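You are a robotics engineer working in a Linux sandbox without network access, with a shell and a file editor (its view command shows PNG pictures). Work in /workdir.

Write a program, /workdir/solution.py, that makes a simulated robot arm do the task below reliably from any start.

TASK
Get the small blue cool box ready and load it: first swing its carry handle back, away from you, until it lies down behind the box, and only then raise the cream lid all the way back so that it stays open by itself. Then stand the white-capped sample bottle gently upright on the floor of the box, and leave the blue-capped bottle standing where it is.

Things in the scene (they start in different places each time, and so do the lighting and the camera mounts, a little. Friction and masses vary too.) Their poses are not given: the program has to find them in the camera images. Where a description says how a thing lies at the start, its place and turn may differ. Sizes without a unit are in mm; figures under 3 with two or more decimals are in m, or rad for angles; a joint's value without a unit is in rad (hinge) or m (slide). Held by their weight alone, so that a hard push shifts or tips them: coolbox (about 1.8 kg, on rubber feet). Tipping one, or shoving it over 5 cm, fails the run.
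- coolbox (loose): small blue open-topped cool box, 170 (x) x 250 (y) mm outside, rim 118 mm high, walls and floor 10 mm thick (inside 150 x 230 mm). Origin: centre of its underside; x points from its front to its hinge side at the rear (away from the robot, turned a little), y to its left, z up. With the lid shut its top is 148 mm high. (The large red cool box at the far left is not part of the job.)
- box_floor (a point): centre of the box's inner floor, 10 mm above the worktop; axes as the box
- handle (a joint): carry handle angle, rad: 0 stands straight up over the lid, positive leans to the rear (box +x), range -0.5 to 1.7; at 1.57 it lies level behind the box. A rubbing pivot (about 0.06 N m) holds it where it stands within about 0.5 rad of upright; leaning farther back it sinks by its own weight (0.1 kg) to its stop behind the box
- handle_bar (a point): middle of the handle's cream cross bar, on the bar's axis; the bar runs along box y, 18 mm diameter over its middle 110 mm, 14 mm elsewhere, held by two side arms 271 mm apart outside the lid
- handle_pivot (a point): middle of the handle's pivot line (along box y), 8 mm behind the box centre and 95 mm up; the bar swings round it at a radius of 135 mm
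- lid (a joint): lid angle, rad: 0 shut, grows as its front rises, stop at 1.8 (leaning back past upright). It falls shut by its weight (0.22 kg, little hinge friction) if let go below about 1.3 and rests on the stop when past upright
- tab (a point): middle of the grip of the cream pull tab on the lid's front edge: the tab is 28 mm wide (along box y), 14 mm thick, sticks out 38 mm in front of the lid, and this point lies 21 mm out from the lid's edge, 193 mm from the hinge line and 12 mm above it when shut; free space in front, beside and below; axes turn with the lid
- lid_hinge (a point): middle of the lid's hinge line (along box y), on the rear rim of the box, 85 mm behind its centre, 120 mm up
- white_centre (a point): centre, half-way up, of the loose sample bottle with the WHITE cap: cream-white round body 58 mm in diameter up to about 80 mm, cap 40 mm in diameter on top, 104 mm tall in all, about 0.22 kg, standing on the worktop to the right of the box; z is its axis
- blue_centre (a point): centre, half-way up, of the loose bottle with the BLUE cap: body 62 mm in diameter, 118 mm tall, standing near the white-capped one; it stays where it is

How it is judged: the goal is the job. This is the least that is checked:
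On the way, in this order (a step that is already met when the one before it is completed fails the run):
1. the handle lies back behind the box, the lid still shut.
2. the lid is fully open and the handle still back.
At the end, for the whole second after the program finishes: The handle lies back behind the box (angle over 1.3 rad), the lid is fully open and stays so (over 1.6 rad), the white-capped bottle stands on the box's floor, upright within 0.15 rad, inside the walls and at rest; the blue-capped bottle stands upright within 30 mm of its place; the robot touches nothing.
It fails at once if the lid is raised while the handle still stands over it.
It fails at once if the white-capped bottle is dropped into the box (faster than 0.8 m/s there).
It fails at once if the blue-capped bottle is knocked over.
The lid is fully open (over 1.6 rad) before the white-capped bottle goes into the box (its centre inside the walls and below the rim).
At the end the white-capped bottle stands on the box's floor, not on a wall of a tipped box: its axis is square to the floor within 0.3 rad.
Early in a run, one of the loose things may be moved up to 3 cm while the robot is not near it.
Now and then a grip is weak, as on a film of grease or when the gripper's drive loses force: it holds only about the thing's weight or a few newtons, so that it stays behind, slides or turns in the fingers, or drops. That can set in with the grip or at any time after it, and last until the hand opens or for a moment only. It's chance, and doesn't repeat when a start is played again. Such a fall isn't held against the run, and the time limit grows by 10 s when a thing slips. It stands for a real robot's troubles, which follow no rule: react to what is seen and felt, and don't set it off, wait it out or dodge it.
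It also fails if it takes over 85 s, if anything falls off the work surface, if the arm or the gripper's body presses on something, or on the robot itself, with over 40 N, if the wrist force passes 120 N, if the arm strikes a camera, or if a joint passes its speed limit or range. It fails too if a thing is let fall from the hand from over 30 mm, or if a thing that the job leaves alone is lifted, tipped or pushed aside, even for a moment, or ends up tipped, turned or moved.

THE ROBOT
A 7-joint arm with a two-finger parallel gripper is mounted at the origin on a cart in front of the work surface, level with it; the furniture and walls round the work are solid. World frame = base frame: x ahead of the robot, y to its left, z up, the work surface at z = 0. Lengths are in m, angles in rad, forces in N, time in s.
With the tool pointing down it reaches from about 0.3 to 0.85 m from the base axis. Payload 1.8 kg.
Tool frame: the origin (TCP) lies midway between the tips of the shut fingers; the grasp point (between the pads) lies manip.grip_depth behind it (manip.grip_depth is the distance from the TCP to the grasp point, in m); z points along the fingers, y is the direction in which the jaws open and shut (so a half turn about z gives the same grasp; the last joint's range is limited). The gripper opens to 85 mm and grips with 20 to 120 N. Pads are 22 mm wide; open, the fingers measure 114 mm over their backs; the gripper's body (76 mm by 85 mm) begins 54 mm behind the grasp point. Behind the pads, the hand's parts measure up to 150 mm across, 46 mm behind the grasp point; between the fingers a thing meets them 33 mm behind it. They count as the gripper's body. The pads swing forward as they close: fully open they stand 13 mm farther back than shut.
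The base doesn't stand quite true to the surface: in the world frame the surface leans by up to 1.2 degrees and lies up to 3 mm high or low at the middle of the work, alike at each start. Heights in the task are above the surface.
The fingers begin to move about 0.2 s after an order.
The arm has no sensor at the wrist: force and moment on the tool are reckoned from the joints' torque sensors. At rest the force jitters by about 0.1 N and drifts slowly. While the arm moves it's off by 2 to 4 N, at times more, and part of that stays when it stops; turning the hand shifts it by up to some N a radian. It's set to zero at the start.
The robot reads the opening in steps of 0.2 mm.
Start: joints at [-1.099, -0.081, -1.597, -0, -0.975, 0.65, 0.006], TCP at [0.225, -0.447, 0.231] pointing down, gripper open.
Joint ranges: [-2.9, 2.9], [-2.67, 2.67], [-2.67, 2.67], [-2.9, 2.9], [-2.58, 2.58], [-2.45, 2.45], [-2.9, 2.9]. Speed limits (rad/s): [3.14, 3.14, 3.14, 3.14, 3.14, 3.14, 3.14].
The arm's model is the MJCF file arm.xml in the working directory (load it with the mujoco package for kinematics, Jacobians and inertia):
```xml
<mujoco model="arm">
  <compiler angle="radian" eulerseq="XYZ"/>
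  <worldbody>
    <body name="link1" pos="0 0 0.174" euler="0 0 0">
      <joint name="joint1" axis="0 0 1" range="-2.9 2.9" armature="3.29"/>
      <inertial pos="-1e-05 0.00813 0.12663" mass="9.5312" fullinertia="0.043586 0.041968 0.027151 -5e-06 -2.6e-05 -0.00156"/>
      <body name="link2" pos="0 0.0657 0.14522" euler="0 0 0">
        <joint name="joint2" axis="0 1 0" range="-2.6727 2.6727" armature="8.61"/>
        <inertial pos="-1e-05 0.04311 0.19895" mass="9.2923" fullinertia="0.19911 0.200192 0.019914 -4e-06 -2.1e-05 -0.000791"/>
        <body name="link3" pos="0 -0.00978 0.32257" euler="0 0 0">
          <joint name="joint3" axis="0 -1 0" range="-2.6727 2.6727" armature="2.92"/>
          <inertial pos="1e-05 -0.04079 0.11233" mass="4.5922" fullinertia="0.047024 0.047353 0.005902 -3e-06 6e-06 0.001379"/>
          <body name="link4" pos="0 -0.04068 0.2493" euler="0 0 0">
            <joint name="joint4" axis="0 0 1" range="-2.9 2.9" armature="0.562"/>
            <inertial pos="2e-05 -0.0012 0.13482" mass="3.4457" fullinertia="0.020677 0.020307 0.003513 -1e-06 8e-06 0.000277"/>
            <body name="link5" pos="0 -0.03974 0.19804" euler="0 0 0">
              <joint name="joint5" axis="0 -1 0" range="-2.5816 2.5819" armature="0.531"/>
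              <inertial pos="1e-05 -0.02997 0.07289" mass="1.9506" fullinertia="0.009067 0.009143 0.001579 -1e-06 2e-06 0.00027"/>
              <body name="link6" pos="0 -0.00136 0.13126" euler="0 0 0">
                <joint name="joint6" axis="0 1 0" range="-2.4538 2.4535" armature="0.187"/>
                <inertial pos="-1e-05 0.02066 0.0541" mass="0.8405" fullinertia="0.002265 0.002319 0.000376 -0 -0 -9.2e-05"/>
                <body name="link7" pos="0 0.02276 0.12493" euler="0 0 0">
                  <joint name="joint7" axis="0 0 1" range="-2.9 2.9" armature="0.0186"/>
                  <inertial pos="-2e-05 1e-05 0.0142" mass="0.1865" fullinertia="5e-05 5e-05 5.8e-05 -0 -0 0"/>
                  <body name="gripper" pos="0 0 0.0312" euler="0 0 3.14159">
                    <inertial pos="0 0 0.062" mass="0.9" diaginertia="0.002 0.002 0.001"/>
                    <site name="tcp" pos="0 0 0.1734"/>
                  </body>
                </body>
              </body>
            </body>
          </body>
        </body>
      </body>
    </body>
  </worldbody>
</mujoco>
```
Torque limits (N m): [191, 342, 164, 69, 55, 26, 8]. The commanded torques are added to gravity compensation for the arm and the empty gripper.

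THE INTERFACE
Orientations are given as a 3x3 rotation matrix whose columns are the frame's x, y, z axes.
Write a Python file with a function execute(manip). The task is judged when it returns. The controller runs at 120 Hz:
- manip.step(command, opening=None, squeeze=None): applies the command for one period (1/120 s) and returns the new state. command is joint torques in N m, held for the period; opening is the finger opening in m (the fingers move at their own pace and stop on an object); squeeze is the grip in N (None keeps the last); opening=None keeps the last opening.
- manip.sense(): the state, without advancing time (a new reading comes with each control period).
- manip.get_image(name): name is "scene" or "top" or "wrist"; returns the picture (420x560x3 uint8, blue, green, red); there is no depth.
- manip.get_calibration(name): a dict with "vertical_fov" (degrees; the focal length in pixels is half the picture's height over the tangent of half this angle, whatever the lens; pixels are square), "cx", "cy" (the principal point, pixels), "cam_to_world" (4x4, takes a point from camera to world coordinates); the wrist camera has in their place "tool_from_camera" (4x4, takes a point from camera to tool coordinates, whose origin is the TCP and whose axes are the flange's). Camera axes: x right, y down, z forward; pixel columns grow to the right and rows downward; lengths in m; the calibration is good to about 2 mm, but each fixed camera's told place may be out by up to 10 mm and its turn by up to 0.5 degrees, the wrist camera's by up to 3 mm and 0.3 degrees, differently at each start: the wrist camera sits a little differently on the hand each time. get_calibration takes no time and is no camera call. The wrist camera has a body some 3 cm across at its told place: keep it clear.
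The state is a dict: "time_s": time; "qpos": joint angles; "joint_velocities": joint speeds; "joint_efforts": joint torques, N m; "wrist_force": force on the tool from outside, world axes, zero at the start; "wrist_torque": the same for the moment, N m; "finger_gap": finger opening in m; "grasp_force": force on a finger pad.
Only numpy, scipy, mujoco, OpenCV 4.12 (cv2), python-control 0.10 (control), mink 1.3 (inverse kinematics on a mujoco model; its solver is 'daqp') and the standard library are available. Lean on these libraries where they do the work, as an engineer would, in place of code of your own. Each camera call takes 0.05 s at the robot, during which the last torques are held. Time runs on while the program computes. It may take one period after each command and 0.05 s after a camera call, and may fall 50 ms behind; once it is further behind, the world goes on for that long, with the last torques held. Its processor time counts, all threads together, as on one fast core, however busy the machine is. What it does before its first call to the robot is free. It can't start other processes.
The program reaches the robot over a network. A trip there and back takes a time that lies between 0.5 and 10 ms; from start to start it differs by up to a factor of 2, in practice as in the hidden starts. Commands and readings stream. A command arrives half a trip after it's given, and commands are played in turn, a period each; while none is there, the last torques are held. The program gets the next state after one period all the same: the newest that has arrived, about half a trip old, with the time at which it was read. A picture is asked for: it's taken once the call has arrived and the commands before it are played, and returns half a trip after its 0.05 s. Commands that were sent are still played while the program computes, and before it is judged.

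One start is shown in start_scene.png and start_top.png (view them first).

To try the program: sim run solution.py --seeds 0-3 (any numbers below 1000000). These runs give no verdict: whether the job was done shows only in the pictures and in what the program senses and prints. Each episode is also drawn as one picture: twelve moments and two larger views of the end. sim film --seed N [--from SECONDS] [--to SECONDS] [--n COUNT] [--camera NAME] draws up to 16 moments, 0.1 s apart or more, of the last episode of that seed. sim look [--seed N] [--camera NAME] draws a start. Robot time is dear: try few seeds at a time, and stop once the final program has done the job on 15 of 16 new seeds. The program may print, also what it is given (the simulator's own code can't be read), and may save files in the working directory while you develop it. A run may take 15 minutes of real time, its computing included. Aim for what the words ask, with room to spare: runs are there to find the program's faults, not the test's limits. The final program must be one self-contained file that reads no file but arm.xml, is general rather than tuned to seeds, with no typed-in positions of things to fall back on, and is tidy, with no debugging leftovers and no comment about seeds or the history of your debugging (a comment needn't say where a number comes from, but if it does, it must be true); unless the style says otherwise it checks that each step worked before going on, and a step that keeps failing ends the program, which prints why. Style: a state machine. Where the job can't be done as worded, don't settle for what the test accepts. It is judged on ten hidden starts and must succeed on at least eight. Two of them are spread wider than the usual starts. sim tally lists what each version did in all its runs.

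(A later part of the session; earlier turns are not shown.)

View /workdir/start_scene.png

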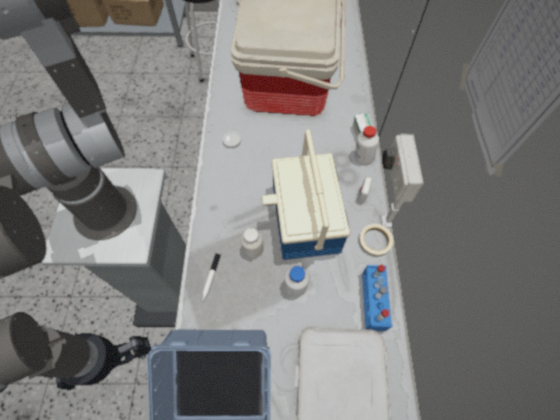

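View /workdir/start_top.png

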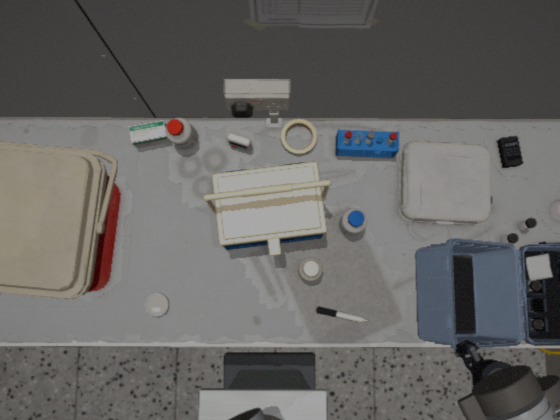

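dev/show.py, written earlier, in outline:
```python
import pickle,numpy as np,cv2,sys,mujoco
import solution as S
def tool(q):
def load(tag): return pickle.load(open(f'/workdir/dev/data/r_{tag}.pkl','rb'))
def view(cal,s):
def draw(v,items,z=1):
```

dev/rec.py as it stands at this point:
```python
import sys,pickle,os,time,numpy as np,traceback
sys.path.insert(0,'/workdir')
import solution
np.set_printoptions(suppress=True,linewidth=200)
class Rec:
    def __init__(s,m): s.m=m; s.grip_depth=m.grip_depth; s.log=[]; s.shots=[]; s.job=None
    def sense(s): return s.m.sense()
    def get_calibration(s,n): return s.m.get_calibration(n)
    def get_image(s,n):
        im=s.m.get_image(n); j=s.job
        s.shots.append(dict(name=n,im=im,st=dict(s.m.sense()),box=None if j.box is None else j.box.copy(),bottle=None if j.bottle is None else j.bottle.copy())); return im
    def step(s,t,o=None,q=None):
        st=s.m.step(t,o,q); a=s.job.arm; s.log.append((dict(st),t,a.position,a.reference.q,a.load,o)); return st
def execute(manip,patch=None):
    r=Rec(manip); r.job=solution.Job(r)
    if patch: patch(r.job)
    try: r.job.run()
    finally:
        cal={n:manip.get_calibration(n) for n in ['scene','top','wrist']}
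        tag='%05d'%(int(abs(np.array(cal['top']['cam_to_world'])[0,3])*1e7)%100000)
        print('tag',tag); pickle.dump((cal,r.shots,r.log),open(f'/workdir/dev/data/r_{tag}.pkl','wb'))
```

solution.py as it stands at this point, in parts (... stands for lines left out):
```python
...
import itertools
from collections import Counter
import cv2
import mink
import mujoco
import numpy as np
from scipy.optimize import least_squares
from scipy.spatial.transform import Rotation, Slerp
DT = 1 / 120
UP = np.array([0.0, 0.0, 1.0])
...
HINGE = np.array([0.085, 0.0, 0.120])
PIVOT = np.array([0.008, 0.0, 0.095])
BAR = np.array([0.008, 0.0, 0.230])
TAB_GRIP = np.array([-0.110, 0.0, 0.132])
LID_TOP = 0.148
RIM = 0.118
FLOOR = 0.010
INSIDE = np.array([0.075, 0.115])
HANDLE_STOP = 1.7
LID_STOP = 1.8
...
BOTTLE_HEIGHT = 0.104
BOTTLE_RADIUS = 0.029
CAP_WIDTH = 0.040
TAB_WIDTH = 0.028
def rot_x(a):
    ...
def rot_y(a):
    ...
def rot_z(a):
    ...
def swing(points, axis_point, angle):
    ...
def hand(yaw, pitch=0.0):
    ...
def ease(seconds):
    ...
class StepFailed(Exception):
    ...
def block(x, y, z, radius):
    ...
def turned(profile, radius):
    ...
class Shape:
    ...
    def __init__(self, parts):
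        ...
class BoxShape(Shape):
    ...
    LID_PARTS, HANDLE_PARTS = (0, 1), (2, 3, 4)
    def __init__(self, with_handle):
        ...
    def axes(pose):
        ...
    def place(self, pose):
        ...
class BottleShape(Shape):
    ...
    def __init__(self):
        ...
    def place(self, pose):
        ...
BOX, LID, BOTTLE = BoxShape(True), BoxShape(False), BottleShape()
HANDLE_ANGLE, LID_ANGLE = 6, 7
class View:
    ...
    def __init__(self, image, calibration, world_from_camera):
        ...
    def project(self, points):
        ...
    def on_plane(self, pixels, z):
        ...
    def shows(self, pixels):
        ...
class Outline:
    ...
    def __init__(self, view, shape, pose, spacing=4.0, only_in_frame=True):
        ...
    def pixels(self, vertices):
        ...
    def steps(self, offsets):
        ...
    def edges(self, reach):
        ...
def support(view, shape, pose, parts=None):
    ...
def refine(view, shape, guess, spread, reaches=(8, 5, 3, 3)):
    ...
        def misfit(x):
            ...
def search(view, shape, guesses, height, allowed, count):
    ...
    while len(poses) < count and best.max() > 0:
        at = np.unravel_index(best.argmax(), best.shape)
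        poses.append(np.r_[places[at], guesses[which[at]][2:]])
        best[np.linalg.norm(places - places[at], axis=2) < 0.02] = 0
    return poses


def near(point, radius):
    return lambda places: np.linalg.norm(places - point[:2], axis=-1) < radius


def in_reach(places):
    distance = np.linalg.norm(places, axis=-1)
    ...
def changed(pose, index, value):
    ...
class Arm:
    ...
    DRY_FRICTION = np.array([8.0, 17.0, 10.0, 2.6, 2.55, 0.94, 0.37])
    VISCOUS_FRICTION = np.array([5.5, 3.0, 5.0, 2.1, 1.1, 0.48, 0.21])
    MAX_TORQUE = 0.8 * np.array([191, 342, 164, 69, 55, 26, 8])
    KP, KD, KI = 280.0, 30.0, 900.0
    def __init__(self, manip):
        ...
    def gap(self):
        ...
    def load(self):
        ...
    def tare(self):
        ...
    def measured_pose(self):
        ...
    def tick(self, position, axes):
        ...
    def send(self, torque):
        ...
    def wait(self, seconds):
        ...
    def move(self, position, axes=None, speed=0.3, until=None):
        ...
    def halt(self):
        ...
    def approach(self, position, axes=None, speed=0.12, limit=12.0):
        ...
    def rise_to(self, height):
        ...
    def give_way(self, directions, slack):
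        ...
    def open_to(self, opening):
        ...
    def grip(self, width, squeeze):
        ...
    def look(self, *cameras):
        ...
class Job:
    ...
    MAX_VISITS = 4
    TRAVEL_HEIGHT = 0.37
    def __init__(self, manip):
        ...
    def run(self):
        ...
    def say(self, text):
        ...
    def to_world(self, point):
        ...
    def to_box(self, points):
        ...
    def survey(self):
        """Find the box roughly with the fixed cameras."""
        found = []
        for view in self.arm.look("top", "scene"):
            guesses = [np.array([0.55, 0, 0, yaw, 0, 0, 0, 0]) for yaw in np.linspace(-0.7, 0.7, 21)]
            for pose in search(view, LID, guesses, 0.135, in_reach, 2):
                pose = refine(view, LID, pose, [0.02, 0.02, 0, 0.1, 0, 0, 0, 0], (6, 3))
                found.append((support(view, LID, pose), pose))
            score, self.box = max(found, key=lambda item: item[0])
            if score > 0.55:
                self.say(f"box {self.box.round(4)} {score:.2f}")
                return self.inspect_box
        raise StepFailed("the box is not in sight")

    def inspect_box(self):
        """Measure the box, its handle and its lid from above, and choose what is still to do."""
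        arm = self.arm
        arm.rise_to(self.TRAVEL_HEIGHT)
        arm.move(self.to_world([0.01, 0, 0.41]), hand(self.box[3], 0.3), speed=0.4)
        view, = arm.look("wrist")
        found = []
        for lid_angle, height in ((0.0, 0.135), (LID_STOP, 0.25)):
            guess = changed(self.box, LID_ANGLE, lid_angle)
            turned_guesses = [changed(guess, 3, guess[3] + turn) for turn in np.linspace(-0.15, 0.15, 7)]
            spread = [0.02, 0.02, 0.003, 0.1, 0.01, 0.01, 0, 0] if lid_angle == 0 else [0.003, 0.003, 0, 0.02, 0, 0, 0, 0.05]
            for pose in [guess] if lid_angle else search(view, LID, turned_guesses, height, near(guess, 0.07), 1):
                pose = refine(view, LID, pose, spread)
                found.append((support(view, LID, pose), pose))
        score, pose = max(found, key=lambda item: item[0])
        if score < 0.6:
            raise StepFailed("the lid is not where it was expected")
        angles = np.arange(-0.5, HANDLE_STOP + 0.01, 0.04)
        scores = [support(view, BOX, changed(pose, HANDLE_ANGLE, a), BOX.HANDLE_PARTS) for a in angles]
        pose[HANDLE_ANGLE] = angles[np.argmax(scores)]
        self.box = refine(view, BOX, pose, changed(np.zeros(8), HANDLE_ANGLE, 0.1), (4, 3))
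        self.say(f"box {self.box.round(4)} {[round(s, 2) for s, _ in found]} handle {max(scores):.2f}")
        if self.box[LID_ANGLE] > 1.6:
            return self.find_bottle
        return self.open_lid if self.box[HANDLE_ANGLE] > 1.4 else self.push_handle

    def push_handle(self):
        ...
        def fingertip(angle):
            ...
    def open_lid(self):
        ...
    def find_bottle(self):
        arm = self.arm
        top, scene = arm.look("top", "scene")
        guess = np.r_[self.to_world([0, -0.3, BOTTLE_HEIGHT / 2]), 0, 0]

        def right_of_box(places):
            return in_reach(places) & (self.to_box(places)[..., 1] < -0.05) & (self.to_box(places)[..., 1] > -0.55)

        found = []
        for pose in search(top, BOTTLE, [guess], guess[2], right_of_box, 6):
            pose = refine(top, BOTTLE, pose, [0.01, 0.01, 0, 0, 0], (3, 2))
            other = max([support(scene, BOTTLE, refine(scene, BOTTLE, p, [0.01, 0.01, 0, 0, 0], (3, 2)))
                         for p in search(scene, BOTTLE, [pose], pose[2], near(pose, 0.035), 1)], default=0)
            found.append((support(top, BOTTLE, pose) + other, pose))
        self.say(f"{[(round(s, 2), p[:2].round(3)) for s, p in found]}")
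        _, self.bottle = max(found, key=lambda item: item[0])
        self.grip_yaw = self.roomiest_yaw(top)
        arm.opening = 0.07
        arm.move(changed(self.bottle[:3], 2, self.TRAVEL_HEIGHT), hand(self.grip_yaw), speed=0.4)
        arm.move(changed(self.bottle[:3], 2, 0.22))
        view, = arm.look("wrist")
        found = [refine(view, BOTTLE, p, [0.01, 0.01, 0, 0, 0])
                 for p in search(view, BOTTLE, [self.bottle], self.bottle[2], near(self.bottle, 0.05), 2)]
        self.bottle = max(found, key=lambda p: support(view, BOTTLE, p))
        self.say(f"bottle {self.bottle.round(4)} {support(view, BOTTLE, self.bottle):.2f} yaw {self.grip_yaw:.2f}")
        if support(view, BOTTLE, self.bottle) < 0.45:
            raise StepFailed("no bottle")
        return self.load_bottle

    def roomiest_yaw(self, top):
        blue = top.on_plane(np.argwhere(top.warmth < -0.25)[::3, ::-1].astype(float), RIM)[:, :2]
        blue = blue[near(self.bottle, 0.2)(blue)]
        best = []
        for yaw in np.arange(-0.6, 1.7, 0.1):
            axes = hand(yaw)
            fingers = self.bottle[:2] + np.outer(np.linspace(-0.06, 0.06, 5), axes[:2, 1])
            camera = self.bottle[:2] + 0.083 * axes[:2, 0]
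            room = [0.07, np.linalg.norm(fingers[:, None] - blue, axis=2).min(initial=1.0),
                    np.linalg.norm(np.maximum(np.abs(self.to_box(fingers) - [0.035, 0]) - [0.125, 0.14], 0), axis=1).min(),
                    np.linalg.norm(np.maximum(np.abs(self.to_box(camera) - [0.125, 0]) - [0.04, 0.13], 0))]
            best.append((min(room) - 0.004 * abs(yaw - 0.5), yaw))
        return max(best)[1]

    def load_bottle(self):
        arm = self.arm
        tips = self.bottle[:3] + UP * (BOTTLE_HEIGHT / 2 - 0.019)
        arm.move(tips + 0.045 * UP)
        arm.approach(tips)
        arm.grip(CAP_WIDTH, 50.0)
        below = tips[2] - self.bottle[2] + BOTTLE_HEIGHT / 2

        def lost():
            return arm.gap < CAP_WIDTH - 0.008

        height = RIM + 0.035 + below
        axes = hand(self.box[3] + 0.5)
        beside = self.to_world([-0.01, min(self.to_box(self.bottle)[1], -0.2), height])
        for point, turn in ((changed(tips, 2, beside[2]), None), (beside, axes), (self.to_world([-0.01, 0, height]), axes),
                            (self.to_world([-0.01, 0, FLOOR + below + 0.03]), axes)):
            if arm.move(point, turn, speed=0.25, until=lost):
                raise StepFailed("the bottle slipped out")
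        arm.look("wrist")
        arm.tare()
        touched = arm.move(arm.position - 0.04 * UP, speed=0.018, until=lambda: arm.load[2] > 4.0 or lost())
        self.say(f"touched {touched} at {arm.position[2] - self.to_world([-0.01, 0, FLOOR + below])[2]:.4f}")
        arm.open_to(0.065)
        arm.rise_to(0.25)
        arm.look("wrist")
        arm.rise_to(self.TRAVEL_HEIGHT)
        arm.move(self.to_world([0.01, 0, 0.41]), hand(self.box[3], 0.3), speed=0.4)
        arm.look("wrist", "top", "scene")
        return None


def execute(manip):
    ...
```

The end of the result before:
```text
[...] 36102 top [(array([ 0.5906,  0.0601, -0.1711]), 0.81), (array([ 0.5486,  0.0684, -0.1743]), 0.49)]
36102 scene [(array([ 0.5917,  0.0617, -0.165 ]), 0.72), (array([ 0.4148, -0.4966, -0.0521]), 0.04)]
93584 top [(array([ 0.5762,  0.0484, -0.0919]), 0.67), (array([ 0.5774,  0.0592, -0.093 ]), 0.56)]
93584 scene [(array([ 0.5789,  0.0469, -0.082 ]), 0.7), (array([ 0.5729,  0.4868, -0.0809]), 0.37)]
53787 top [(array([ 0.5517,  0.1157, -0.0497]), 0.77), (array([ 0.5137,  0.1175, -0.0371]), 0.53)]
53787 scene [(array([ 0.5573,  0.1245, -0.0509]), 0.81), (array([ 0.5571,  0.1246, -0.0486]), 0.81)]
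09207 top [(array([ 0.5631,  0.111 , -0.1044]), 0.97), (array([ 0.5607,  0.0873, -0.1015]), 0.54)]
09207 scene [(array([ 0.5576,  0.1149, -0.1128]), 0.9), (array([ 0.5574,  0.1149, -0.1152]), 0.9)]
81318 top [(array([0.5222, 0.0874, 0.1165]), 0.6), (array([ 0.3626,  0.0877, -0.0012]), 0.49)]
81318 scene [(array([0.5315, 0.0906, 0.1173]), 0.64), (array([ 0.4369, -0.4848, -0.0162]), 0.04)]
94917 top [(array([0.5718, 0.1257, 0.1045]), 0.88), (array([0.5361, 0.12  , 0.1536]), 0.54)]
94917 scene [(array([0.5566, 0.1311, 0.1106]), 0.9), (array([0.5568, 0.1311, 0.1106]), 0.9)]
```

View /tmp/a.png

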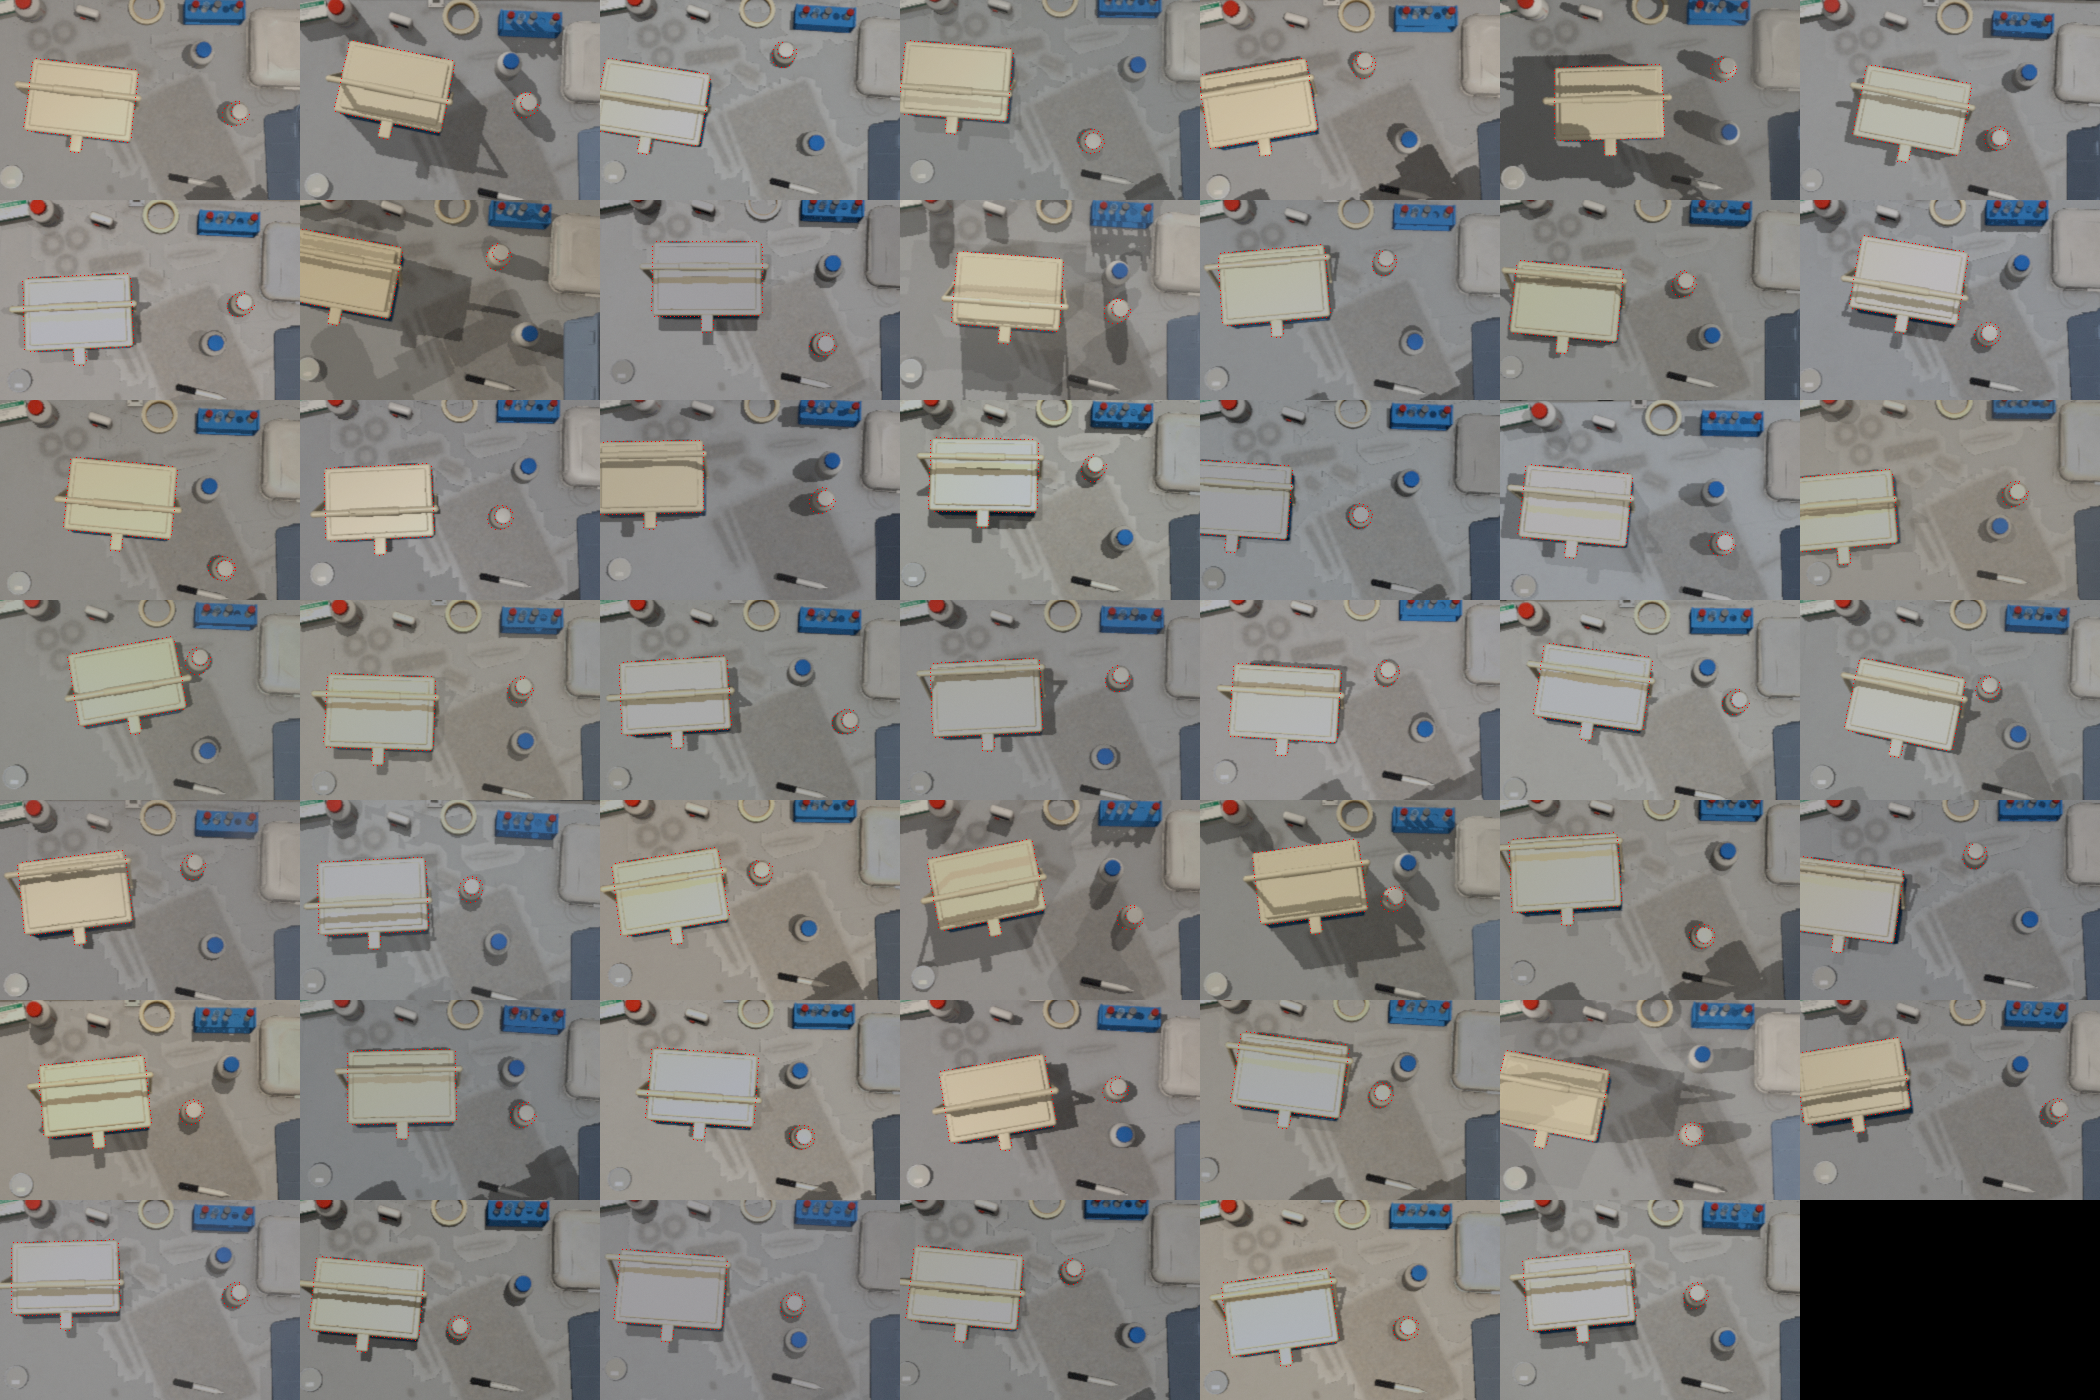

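```bash
cd /workdir; python - <<'E'
s=open('solution.py').read()
def between(a,b,new):
    global s
    i=s.index(a); j=s.index(b,i); s=s[:i]+new+s[j:]
between("        found = []\n        for view in self.arm.look(\"top\", \"scene\")","    def inspect_box",'''        top, scene = self.arm.look("top", "scene")
        guesses = [np.array([0.55, 0, 0, yaw, 0, 0, 0, 0]) for yaw in np.linspace(-0.7, 0.7, 21)]
        found = cross_checked(top, scene, LID, guesses, 0.135, in_reach, [0.02, 0.02, 0, 0.1, 0, 0, 0, 0])
        self.say(f"{[(round(s, 2), p[:4].round(3)) for s, p in found[:2]]}")
        if not found or found[0][0] < 0.5:
            raise StepFailed("the box is not in sight")
        self.box = found[0][1]
        return self.inspect_box

''')
between("def near(point","def near(point",'''def locate(view, shape, guesses, height, allowed, spread, count=1):
    """Search and refine. Returns (support, pose) pairs, best first."""
    poses = [refine(view, shape, pose, spread, (5, 3, 3)) for pose in search(view, shape, guesses, height, allowed, count)]
    return sorted(((support(view, shape, pose), pose) for pose in poses), key=lambda found: -found[0])


def cross_checked(view, other_view, shape, guesses, height, allowed, spread):
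    """Like `locate`, but scored by both fixed cameras, which may disagree by a few centimetres."""
    found = []
    for score, pose in locate(view, shape, guesses, height, allowed, spread, count=4):
        again = locate(other_view, shape, [pose], height, near(pose, 0.035), spread)
        found.append(((score + sum(s for s, _ in again)) / 2, pose))
    return sorted(found, key=lambda found: -found[0])


''')
between("        found = []\n        for pose in search(top, BOTTLE","        self.grip_yaw = self.room",'''        found = cross_checked(top, scene, BOTTLE, [guess], guess[2], right_of_box, [0.01, 0.01, 0, 0, 0])
        self.say(f"{[(round(s, 2), p[:2].round(3)) for s, p in found]}")
        self.bottle = found[0][1]
''')
between("    def roomiest_yaw","    def load_bottle",'''    def obstacles(self, top):
        """Things the hand must miss, as upright columns (x, y, height): the box and all that is blue."""
        columns = []
        for x, y, height in (((-0.08, -0.08), (-0.12, 0.12), RIM), ((0.08, 0.08), (-0.12, 0.12), RIM),
                             ((-0.08, 0.08), (-0.12, -0.12), RIM), ((-0.08, 0.08), (0.12, 0.12), RIM),
                             ((0.0, 0.15), (-0.138, -0.138), 0.105), ((0.0, 0.15), (0.138, 0.138), 0.105),
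                             ((0.10, 0.15), (-0.128, 0.128), 0.32)):
            grid = itertools.product(*[np.linspace(lo, hi, 1 + round((hi - lo) / 0.01)) for lo, hi in (x, y)])
            columns += [self.to_world([*place, height]) for place in grid]
        count, labels, stats, centres = cv2.connectedComponentsWithStats((top.warmth < -0.25).astype(np.uint8))
        for k in range(1, count):
            middle = top.on_plane(centres[k], RIM)
            area = stats[k, cv2.CC_STAT_AREA] / top.project(middle)[1] ** 2
            if area < 0.0006 or np.all(np.abs(self.to_box(middle)) < INSIDE + 0.035):
                continue
            if area < 0.0025:  # a bottle's cap
                around = np.linspace(0, 2 * np.pi, 16)
                columns += list(middle + 0.028 * np.c_[np.cos(around), np.sin(around), 0 * around])
            else:
                points = top.on_plane(np.argwhere(labels == k)[::5, ::-1].astype(float), 0.04)
                points[:, 2] = 0.22 if area > 0.02 else 0.10
                columns += list(points)
        return np.array(columns)

    def roomiest_yaw(self, top):
        columns = self.obstacles(top)
        tips = self.bottle[:3] + UP * (BOTTLE_HEIGHT / 2 - 0.019)
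        yaws = np.arange(-1.8, 1.81, 0.1)
        room = np.array([clearance(tips, hand(yaw), columns) for yaw in yaws])
        best = np.argmax(np.minimum(room, 0.035) - 0.002 * np.abs(yaws - 0.5))
        self.say(f"room {room[best]:.3f}")
        return yaws[best]

''')
between("def ease(","def ease(",'''def clearance(position, axes, columns):
    """Least distance between the hand at this pose and upright columns (x, y, height)."""
    centres = position + HAND_SPHERES[:, :3] @ axes.T
    apart = centres[:, None] - columns
    apart[..., 2] = np.maximum(apart[..., 2], 0)
    return (np.linalg.norm(apart, axis=2) - HAND_SPHERES[:, 3:]).min()


''')
between("\n\ndef rot_x","def rot_y",'''
# Spheres (x, y, z, radius; tool frame) round the part-open fingers, knuckles, body and camera.
HAND_SPHERES = np.array([[0, s * y, z, r] for s in (-1, 1) for y, z, r in
                         ((0.040, -0.014, 0.012), (0.046, -0.040, 0.016), (0.054, -0.070, 0.022))]
                        + [[0, 0, -0.11, 0.045], [0, 0, -0.19, 0.05], [0.083, -0.006, -0.142, 0.025]])


''')
s=s.replace("        axes = hand(self.box[3] + 0.5)\n","        axes = hand(self.box[3] + np.copysign(0.5, self.grip_yaw - self.box[3]))\n")
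open('solution.py','w').write(s)
E
cat > /tmp/t3.py <<'E'
import sys,glob,time; sys.path.insert(0,'dev')
from show import *
np.set_printoptions(precision=3,suppress=True,linewidth=200)
class A: state={'time_s':0}
for f in sorted(glob.glob('dev/data/r_*')):
    cal,shots,log=load(f[11:16]); j=S.Job.__new__(S.Job); j.arm=A(); vs=[view(cal,s) for s in shots[:2]]; j.arm.look=lambda *a:vs
    t=time.time();j.survey();print(time.time()-t)
    g=np.r_[j.to_world([0,-.3,.056]),0,0]
    fo=S.cross_checked(*vs,S.BOTTLE,[g],g[2],lambda p:S.in_reach(p)&(j.to_box(p)[...,1]<-.05),[.01,.01,0,0,0]); j.bottle=fo[0][1]
    print([round(s,2) for s,_ in fo],j.roomiest_yaw(vs[0]),time.time()-t)
E
python /tmp/t3.py && sim run dev/rec.py --seeds 4,5,8,24,35,45
```

```text
  0.00 s  [(0.93, array([ 0.563,  0.111,  0.   , -0.103])), (0.79, array([ 0.564,  0.123,  0.   , -0.103]))]
0.3549320697784424
  0.00 s  room 0.048
[0.97, 0.02, 0.0, 0.0] 0.500000000000002 0.6125679016113281
  0.00 s  [(0.76, array([ 0.591,  0.06 ,  0.   , -0.171])), (0.61, array([ 0.595,  0.086,  0.   , -0.174]))]
0.3314032554626465
  0.00 s  room 0.064
[0.99, 0.64, 0.56, 0.55] 0.500000000000002 0.601912260055542
  0.00 s  [(0.79, array([ 0.552,  0.116,  0.   , -0.047])), (0.67, array([ 0.514,  0.118,  0.   , -0.042]))]
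0.3340585231781006
  0.00 s  room 0.043
[0.91, 0.04, 0.02, 0.0] 0.500000000000002 0.5845479965209961
  0.00 s  [(0.94, array([ 0.6  ,  0.077,  0.   , -0.201])), (0.79, array([ 0.597,  0.064,  0.   , -0.199]))]
0.3291292190551758
  0.00 s  room 0.125
[0.87, 0.56, 0.52, 0.0] 0.500000000000002 0.5894680023193359
  0.00 s  [(0.62, array([0.522, 0.087, 0.   , 0.114])), (0.47, array([0.49 , 0.077, 0.   , 0.113]))]
0.3198540210723877
  0.00 s  room 0.065
[0.95, 0.57, 0.52, 0.52] 0.500000000000002 0.5848877429962158
  0.00 s  [(0.69, array([ 0.576,  0.048,  0.   , -0.091])), (0.58, array([ 0.579,  0.073,  0.   , -0.091]))]
0.3270120620727539
  0.00 s  room 0.089
[0.94, 0.61, 0.56, 0.0] 0.500000000000002 0.5893967151641846
  0.00 s  [(0.89, array([0.572, 0.126, 0.   , 0.104])), (0.72, array([0.535, 0.12 , 0.   , 0.155]))]
0.326343297958374
  0.00 s  room 0.087
[0.9, 0.55, 0.0, 0.0] 0.500000000000002 0.6018369197845459
seed 4: ran (33.58 s, 1.67 s of it while the program computed)
  peaks (forces smoothed over 0.04 s; joint_speed as a share of its limit): {'wrist_N': 5.68, 'joint_speed': 0.53}
  printed:
      0.00 s  survey
      0.31 s  [(0.76, array([ 0.591,  0.06 ,  0.   , -0.171])), (0.61, array([ 0.595,  0.086,  0.   , -0.174]))]
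      0.31 s  inspect_box
      3.50 s  box [ 0.5994  0.0585 -0.0005 -0.1643 -0.001  -0.0123  0.0766  0.    ] [0.94, 0.26] handle 0.70
      3.50 s  push_handle
      7.24 s  inspect_box
      9.15 s  box [ 0.5992  0.0575 -0.0008 -0.1643 -0.0013 -0.0193  1.7054  0.    ] [0.88, 0.22] handle 0.95
      9.15 s  open_lid
     16.01 s  lid 1.76 offset [ 0.0025 -0.002   0.0002]
     16.43 s  inspect_box
     18.02 s  box [ 0.5994  0.0576 -0.0008 -0.1675 -0.0013 -0.0193  1.6279  1.811 ] [0.47, 0.96] handle 0.83
     18.02 s  find_bottle
     18.55 s  [(0.98, array([ 0.544, -0.273])), (0.59, array([ 0.632, -0.213])), (0.56, array([ 0.782, -0.075])), (0.46, array([ 0.717, -0.101]))]
     18.55 s  room 0.068
     21.55 s  bottle [ 0.5527 -0.274   0.0568  0.      0.    ] 0.96 yaw 0.50
     21.55 s  load_bottle
     28.69 s  touched True at 0.0027
    tag 36102
seed 5: ran (33.71 s, 1.62 s of it while the program computed)
  peaks (forces smoothed over 0.04 s; joint_speed as a share of its limit): {'wrist_N': 5.52, 'joint_speed': 0.52}
  printed:
      0.00 s  survey
      0.31 s  [(0.69, array([ 0.576,  0.048,  0.   , -0.091])), (0.58, array([ 0.579,  0.073,  0.   , -0.091]))]
      0.31 s  inspect_box
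      3.45 s  box [ 0.579   0.0464  0.001  -0.0877  0.0006 -0.0096 -0.3147  0.    ] [0.93, 0.36] handle 0.86
      3.45 s  push_handle
      7.76 s  inspect_box
      9.67 s  box [ 0.5787  0.0459  0.0008 -0.0881  0.0015 -0.0136  1.6967  0.    ] [0.9, 0.39] handle 0.97
      9.67 s  open_lid
     16.52 s  lid 1.76 offset [ 0.0024 -0.0002 -0.0005]
     16.94 s  inspect_box
     18.52 s  box [ 0.5793  0.0467  0.0008 -0.0881  0.0015 -0.0136  1.6502  1.8032] [0.48, 0.96] handle 0.81
     18.52 s  find_bottle
     19.05 s  [(0.92, array([ 0.475, -0.212])), (0.56, array([ 0.617, -0.193])), (0.55, array([ 0.782, -0.078])), (0.34, array([ 0.725, -0.11 ]))]
     19.05 s  room 0.091
     21.88 s  bottle [ 0.4769 -0.2109  0.0569  0.      0.    ] 0.98 yaw 0.50
     21.88 s  load_bottle
     28.84 s  touched True at 0.0020
    tag 93584
seed 8: ran (32.82 s, 1.68 s of it while the program computed)
  peaks (forces smoothed over 0.04 s; joint_speed as a share of its limit): {'wrist_N': 6.2, 'joint_speed': 0.55}
  printed:
      0.00 s  survey
      0.31 s  [(0.62, array([0.522, 0.087, 0.   , 0.114])), (0.47, array([0.49 , 0.077, 0.   , 0.113]))]
      0.31 s  inspect_box
      3.45 s  box [ 0.5203  0.094   0.0017  0.1124 -0.0009 -0.018   0.2618  0.    ] [0.9, 0.34] handle 1.00
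      3.45 s  push_handle
      7.00 s  inspect_box
      8.89 s  box [ 0.5201  0.0939  0.0014  0.1125 -0.0036 -0.0183  1.7013  0.    ] [0.91, 0.34] handle 0.93
      8.89 s  open_lid
     15.77 s  lid 1.76 offset [ 0.0025 -0.0005  0.0015]
     16.18 s  inspect_box
     17.77 s  box [ 0.5189  0.0933  0.0014  0.1102 -0.0036 -0.0183  1.6383  1.8206] [0.47, 0.97] handle 0.81
     17.77 s  find_bottle
     18.31 s  [(0.94, array([ 0.499, -0.215])), (0.66, array([ 0.612, -0.251])), (0.52, array([ 0.783, -0.081])), (0.5, array([ 0.777, -0.1  ]))]
     18.31 s  room 0.049
     21.00 s  bottle [ 0.4964 -0.2076  0.059   0.      0.    ] 0.90 yaw 0.50
     21.00 s  load_bottle
     27.93 s  touched True at 0.0033
    tag 81318
seed 24: ran (33.4 s, 1.64 s of it while the program computed)
  peaks (forces smoothed over 0.04 s; joint_speed as a share of its limit): {'wrist_N': 12.64, 'joint_speed': 0.52}
  printed:
      0.00 s  survey
      0.31 s  [(0.6, array([0.572, 0.061, 0.   , 0.005])), (0.44, array([0.512, 0.06 , 0.   , 0.007]))]
      0.31 s  inspect_box
      3.46 s  box [ 0.5844  0.05    0.0016  0.0045 -0.0013 -0.0131  0.047   0.    ] [0.95, 0.32] handle 0.49
      3.46 s  push_handle
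      7.24 s  inspect_box
      9.14 s  box [ 0.5844  0.0498  0.0011  0.0041 -0.004  -0.0149  1.7002  0.    ] [0.92, 0.34] handle 0.92
      9.14 s  open_lid
     15.99 s  lid 1.76 offset [ 0.0029 -0.0037 -0.0024]
     16.41 s  inspect_box
     18.01 s  box [ 0.5823  0.0498  0.0011  0.0013 -0.004  -0.0149  1.5961  1.825 ] [0.45, 0.93] handle 0.66
     18.01 s  find_bottle
     18.54 s  [(0.96, array([ 0.444, -0.226])), (0.54, array([ 0.613, -0.242])), (0.33, array([ 0.849, -0.062])), (0.0, array([ 0.333, -0.498]))]
     18.54 s  room 0.104
     21.32 s  bottle [ 0.4525 -0.2338  0.0576  0.      0.    ] 0.97 yaw 0.50
     21.32 s  load_bottle
     28.51 s  touched True at 0.0022
    tag 95400
seed 35: ran (33.33 s, 1.63 s of it while the program computed)
  peaks (forces smoothed over 0.04 s; joint_speed as a share of its limit): {'wrist_N': 15.22, 'joint_speed': 0.5}
  printed:
      0.00 s  survey
      0.31 s  [(0.94, array([ 0.589, -0.011,  0.   ,  0.181])), (0.77, array([ 0.593, -0.031,  0.   ,  0.181]))]
      0.31 s  inspect_box
      3.40 s  box [ 0.5885 -0.0149 -0.0002  0.1817 -0.0017 -0.0133 -0.2793  0.    ] [0.91, 0.28] handle 0.93
      3.40 s  push_handle
      7.65 s  inspect_box
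      9.55 s  box [ 0.5712  0.0051 -0.0004  0.1816 -0.001  -0.0173  1.7107  0.    ] [0.91, 0.29] handle 0.98
      9.55 s  open_lid
     16.43 s  lid 1.76 offset [ 0.0004 -0.0023  0.004 ]
     16.84 s  inspect_box
     18.41 s  box [ 0.5698  0.0043 -0.0004  0.1795 -0.001  -0.0173  1.6537  1.817 ] [0.5, 0.95] handle 0.95
     18.41 s  find_bottle
     18.93 s  [(0.89, array([ 0.656, -0.194])), (0.48, array([ 0.806, -0.079])), (0.32, array([ 0.821, -0.036])), (0.0, array([ 0.321, -0.519]))]
     18.93 s  room 0.036
     21.37 s  bottle [ 0.6545 -0.1906  0.0568  0.      0.    ] 0.97 yaw -0.80
     21.37 s  load_bottle
     28.47 s  touched True at 0.0041
    tag 78290
seed 45: ran (33.41 s, 1.63 s of it while the program computed)
  peaks (forces smoothed over 0.04 s; joint_speed as a share of its limit): {'wrist_N': 9.01, 'joint_speed': 0.51}
  printed:
      0.00 s  survey
      0.31 s  [(0.95, array([0.612, 0.017, 0.   , 0.126])), (0.76, array([ 0.614, -0.004,  0.   ,  0.128]))]
      0.31 s  inspect_box
      3.43 s  box [ 0.5933 -0.006   0.001   0.1241  0.0079 -0.0262  0.0028  0.    ] [0.89, 0.15] handle 0.83
      3.43 s  push_handle
      7.31 s  inspect_box
      9.21 s  box [ 0.5931 -0.0059  0.0011  0.1235  0.0081 -0.0227  1.6902  0.    ] [0.91, 0.26] handle 0.97
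      9.21 s  open_lid
     16.06 s  lid 1.76 offset [ 0.0005 -0.0022  0.0047]
     16.48 s  inspect_box
     18.03 s  box [ 0.5929 -0.0066  0.0011  0.1244  0.0081 -0.0227  1.6439  1.8049] [0.49, 0.97] handle 0.95
     18.03 s  find_bottle
     18.58 s  [(0.7, array([ 0.576, -0.191])), (0.37, array([ 0.66 , -0.225])), (0.0, array([ 0.34, -0.52])), (0.0, array([ 0.383, -0.528]))]
     18.58 s  room 0.023
     21.28 s  bottle [ 0.5672 -0.1804  0.0596  0.      0.    ] 0.88 yaw -1.20
     21.28 s  load_bottle
     28.53 s  touched True at 0.0057
    tag 31985
seed 4 drawn, picture: /workdir/pics/film_18_4.png
seed 5 drawn, picture: /workdir/pics/film_18_5.png
seed 8 drawn, picture: /workdir/pics/film_18_8.png
seed 24 drawn, picture: /workdir/pics/film_18_24.png
seed 35 drawn, picture: /workdir/pics/film_18_35.png
seed 45 drawn, picture: /workdir/pics/film_18_45.png
6 run
```

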